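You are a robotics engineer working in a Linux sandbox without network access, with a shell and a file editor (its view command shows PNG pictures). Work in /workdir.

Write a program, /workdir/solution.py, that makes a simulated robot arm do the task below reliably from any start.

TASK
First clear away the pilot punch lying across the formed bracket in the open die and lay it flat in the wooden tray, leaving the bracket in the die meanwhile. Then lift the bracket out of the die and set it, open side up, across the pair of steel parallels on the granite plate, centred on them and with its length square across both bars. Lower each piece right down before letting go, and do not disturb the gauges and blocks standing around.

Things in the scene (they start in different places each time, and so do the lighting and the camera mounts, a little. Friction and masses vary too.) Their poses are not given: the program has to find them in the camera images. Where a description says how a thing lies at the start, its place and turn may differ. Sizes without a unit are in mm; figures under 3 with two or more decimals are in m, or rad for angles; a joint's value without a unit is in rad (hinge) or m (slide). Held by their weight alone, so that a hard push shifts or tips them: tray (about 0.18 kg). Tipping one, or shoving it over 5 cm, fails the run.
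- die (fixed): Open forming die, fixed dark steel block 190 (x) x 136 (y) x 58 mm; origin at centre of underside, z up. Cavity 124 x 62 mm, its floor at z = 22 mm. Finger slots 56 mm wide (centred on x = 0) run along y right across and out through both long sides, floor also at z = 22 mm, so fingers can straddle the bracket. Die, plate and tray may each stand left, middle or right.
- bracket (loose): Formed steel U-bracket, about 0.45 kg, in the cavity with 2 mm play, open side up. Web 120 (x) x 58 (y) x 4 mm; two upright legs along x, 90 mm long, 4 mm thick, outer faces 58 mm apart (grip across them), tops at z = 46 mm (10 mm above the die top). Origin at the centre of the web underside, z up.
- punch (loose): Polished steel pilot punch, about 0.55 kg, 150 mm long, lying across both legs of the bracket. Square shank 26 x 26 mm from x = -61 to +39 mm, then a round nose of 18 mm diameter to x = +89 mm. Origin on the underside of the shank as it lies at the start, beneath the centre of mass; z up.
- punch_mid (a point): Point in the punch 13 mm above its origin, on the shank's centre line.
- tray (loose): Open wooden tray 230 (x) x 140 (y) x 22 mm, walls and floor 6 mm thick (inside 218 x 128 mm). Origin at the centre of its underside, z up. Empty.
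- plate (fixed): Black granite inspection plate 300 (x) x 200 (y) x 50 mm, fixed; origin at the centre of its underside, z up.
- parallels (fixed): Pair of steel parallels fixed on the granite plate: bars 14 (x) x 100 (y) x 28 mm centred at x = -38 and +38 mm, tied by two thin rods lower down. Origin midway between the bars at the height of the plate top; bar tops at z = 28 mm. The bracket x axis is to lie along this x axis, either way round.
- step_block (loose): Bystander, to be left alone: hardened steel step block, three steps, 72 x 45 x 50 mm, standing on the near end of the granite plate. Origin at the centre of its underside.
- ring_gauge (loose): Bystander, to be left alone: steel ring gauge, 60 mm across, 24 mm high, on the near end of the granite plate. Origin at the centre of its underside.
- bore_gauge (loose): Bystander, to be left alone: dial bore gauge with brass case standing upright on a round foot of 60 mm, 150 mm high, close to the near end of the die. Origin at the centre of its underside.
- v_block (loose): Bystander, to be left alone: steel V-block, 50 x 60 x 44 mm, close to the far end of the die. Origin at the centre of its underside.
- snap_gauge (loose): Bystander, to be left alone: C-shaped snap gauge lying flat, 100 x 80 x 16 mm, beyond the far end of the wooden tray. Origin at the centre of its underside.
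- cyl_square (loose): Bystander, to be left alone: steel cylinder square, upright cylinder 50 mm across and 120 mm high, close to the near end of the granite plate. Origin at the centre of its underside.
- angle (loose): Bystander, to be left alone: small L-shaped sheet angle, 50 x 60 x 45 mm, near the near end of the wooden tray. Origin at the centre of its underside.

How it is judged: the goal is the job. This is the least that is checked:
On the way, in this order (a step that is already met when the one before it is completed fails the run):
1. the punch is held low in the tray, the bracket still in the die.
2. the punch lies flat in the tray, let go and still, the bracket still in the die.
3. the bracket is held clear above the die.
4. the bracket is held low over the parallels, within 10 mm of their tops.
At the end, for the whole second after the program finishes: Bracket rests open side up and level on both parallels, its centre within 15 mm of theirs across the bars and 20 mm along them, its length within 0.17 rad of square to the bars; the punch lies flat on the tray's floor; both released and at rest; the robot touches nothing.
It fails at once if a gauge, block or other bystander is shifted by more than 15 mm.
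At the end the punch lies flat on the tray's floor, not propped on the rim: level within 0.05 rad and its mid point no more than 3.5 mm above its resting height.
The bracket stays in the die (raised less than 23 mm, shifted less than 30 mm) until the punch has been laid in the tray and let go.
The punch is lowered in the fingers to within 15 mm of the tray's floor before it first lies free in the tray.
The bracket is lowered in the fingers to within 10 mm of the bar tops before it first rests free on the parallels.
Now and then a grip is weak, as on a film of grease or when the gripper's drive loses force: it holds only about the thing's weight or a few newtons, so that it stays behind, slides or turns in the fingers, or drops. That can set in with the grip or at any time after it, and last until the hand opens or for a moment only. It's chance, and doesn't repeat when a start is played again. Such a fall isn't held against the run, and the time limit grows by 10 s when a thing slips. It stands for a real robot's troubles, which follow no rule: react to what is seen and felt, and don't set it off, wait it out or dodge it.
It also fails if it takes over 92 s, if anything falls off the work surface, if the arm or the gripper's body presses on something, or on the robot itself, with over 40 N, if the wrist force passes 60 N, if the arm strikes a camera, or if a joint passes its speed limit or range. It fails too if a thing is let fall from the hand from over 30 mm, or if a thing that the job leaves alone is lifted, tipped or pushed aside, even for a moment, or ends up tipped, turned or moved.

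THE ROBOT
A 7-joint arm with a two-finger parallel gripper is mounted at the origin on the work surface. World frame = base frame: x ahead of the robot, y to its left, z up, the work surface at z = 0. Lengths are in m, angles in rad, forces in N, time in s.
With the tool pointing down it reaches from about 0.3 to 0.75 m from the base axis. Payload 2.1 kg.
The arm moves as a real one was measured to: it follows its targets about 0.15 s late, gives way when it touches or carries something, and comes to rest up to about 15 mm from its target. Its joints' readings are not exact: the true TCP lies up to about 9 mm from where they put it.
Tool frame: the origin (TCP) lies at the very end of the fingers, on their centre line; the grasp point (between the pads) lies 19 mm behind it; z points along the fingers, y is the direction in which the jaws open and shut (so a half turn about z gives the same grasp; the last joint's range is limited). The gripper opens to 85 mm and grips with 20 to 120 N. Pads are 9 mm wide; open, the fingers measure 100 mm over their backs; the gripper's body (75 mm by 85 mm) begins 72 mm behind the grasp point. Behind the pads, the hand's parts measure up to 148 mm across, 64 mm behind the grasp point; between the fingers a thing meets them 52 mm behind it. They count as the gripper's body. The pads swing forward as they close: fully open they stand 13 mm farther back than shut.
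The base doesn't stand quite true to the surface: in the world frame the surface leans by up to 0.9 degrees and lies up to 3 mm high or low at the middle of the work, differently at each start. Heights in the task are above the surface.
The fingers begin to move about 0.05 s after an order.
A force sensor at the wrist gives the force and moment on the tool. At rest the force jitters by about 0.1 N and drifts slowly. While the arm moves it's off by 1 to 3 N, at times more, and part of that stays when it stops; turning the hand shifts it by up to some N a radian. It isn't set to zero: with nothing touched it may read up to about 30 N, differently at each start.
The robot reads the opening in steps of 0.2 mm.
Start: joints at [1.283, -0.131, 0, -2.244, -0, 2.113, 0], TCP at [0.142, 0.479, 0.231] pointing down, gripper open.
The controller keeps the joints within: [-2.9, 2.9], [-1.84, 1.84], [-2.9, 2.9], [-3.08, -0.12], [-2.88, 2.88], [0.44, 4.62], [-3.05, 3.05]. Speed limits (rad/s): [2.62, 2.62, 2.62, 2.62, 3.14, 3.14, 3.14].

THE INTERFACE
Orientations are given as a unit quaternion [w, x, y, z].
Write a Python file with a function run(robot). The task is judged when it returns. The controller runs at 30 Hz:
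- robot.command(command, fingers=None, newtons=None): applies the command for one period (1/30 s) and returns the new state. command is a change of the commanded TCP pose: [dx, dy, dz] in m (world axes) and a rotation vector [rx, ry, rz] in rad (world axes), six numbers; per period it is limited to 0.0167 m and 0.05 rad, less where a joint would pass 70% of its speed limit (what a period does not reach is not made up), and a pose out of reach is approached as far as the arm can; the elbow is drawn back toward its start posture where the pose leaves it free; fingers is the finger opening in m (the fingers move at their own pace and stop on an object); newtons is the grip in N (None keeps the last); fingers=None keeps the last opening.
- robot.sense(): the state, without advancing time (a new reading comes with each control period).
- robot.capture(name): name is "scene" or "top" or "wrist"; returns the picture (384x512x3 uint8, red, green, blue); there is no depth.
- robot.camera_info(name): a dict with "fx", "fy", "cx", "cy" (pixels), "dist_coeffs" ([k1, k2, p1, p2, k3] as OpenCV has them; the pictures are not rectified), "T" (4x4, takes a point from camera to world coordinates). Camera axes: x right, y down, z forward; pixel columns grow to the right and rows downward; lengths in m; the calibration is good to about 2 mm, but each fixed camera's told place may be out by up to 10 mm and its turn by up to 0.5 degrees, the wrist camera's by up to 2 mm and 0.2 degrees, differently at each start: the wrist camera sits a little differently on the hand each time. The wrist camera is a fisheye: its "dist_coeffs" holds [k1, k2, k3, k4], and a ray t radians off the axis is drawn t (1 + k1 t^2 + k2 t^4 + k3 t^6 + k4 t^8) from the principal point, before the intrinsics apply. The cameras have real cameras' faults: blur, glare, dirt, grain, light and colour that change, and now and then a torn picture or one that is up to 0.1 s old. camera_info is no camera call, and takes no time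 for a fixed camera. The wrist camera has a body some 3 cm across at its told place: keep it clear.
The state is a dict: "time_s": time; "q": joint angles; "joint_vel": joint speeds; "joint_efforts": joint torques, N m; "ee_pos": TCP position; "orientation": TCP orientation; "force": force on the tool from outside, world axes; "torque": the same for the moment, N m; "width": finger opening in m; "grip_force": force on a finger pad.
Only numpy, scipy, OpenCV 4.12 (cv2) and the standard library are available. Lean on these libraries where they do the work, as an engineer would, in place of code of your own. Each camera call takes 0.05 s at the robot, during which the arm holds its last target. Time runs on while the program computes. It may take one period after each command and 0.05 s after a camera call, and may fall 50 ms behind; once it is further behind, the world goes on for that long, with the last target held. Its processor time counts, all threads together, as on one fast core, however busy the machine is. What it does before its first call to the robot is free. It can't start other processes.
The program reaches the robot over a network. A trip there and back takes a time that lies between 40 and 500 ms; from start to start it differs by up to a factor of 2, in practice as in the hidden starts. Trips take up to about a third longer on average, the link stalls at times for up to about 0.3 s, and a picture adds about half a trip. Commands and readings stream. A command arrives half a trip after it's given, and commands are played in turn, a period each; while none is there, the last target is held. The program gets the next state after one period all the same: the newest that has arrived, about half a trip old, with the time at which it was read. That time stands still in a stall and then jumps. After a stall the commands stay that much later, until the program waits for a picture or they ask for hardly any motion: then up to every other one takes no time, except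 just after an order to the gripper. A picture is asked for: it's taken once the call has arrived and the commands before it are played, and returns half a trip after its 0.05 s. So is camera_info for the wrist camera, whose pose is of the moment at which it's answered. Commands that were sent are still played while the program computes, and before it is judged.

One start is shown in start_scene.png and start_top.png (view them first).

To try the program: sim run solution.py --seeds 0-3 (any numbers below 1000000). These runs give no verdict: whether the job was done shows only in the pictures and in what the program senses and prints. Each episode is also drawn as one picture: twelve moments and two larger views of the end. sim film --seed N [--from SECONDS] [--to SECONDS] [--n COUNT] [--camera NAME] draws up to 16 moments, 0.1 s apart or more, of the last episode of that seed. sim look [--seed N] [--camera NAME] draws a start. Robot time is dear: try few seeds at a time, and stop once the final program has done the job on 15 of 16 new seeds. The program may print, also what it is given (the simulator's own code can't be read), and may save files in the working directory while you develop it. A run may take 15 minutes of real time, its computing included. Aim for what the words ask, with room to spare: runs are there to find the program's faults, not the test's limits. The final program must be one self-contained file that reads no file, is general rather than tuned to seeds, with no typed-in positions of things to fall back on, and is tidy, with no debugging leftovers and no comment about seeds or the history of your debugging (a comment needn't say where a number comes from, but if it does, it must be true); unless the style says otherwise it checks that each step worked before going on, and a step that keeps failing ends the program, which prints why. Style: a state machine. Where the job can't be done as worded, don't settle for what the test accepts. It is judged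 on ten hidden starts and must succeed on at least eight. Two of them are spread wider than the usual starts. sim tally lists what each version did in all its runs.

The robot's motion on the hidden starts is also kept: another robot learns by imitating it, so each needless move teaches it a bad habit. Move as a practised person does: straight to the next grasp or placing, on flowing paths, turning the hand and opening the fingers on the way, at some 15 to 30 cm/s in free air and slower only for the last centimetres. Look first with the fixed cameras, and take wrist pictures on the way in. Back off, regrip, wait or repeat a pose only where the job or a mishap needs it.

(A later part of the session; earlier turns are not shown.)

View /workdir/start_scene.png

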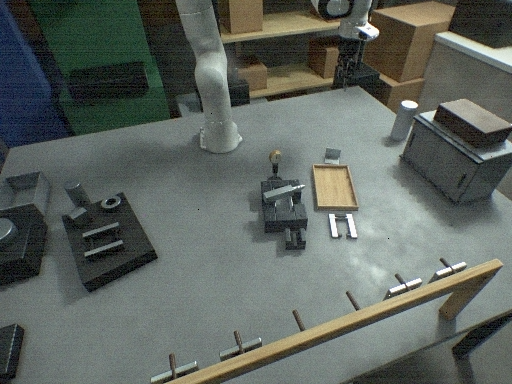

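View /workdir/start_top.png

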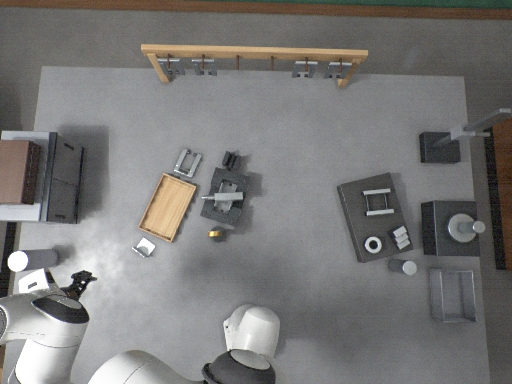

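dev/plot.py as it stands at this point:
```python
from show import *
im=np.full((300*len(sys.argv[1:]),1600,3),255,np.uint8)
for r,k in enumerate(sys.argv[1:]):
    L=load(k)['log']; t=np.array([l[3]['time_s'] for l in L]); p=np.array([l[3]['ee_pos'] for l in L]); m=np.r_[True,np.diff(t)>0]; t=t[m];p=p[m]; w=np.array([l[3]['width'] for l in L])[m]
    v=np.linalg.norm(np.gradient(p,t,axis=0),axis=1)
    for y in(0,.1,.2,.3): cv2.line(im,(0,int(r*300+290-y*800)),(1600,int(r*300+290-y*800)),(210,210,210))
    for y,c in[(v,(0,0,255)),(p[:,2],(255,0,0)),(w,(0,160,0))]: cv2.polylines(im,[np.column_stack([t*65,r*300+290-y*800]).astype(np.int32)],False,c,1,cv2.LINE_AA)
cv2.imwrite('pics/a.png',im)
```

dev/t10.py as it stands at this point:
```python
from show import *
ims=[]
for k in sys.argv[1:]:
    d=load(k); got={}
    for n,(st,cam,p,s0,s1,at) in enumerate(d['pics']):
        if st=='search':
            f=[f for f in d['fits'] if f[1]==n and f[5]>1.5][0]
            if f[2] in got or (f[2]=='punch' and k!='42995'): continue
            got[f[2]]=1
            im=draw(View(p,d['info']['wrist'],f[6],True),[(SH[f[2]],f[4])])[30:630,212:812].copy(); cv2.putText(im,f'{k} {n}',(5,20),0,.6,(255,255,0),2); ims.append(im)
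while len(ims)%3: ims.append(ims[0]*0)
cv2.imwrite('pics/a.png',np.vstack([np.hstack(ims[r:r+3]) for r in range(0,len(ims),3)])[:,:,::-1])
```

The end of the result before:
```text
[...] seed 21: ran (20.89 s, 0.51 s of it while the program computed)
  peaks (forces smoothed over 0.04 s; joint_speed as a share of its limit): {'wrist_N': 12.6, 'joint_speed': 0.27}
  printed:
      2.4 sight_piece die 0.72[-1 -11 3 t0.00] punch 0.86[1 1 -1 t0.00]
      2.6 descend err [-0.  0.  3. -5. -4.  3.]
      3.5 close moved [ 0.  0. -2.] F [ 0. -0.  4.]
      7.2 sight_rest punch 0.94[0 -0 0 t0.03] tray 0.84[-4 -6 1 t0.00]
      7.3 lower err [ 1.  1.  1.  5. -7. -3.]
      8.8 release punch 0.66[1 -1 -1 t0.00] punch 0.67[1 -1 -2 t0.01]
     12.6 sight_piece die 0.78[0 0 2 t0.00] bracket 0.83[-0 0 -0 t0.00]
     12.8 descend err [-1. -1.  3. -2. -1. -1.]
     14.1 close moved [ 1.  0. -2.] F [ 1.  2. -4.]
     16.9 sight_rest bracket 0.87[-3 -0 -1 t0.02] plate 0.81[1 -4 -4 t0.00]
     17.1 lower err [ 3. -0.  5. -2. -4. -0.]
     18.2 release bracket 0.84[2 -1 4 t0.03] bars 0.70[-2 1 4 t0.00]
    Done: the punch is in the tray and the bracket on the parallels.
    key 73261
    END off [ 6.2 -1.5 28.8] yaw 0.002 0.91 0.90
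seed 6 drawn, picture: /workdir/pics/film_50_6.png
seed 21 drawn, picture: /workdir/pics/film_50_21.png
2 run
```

```bash
cd /workdir; python3 dev/plot.py 77189 73261 44582; python3 dev/show.py l 73261 17.0 18.5 2; python3 dev/t10.py 44582 >/dev/null 2>&1; python3 dev/plot.py 77189 73261 44582; cp pics/a.png pics/b.png; python3 dev/show.py p 44582
```

View /workdir/pics/b.png

View /workdir/pics/a.png

```text
17.14 lower    [ 0.528 -0.072  0.163] v0.08 [ -4.  -2.   2. -18.   8. -13.] [ 0. -0. -0.] [-2.   1.2 -3.9] w55.8 g68
17.20 lower    [ 0.529 -0.071  0.16 ] v0.05 [ -4.  -1.   6. -19.   8. -12.] [ 1.  0. -0.] [-2.4  1.4 -4.4] w55.8 g68
17.27 lower    [ 0.529 -0.071  0.159] v0.02 [ -4.  -0.  12. -19.   9. -10.] [ 1.  1. -0.] [-2.7  1.5 -4.4] w55.8 g68
17.34 lower    [ 0.53  -0.07   0.158] v0.02 [ -4.   1.  20. -18.   7.  -9.] [ 1.  1. -0.] [-2.7  1.8 -3.6] w55.8 g68
17.41 lower    [ 0.531 -0.07   0.155] v0.05 [ -3.   2.  27. -16.   4.  -8.] [ 1.  1. -0.] [-3.3  1.4 -2.8] w55.8 g68
17.48 lower    [ 0.532 -0.071  0.149] v0.10 [ -2.   2.  30. -13.   2.  -6.] [ 1.  1. -0.] [-2.   1.6 -3.2] w55.8 g68
17.53 lower    [ 0.533 -0.072  0.142] v0.14 [ -2.   1.  29. -11.   2.  -6.] [ 1.  1. -0.] [-2.1  0.  -3. ] w55.8 g68
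17.61 lower    [ 0.534 -0.073  0.13 ] v0.17 [-1. -0. 22. -9.  3. -5.] [ 1.  1. -0.] [-3.1  0.8 -4. ] w55.8 g68
17.68 lower    [ 0.534 -0.074  0.119] v0.16 [-1. -1. 15. -9.  5. -5.] [ 2.  1. -0.] [-3.4  0.4 -5.2] w55.8 g68
17.74 lower    [ 0.534 -0.074  0.109] v0.13 [-0. -1.  8. -9.  7. -4.] [ 2.  1. -0.] [-2.3  1.3 -4.8] w55.8 g68
17.80 lower    [ 0.535 -0.074  0.103] v0.10 [ 0. -1.  4. -9.  8. -4.] [ 2.  2. -0.] [-3.6  1.6 -4.6] w55.8 g68
17.88 lower    [ 0.535 -0.074  0.098] v0.06 [ 1. -1.  2. -8.  7. -3.] [ 2.  2. -0.] [-3.   1.9 -4.5] w55.8 g68
17.94 lower    [ 0.536 -0.073  0.095] v0.03 [ 1. -1.  2. -7.  6. -2.] [ 1.  2. -0.] [-2.7  1.3 -4.4] w55.8 g68
18.01 lower    [ 0.536 -0.073  0.094] v0.01 [ 1. -0.  4. -5.  4. -1.] [ 1.  2. -0.] [-3.5  1.4  0.5] w55.8 g68
18.07 lower    [ 0.537 -0.073  0.094] v0.01 [ 2. -0.  6. -4.  0. -1.] [ 1.  2. -0.] [-3.1  1.8  0.1] w55.8 g68
18.14 lower    [ 0.537 -0.073  0.094] v0.01 [ 3. -0.  9. -3. -3. -1.] [ 1.  2. -0.] [-4.   1.4  3.8] w55.8 g68
18.21 release  [ 0.538 -0.073  0.094] v0.01 [ 3. -0.  5. -1. -5. -0.] [ 0.  2. -0.] [-4.8  2.1  7.9] w55.8 g69
18.27 release  [ 0.538 -0.073  0.094] v0.00 [ 3. -0.  5. -1. -6.  0.] [ 0.  2. -0.] [-5.3  1.9 10.8] w55.8 g69
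18.33 release  [ 0.538 -0.073  0.093] v0.04 [ 3. -0.  4.  1. -6.  0.] [ 0.  2. -0.] [-2.8  1.2  0. ] w60.8 g0
```

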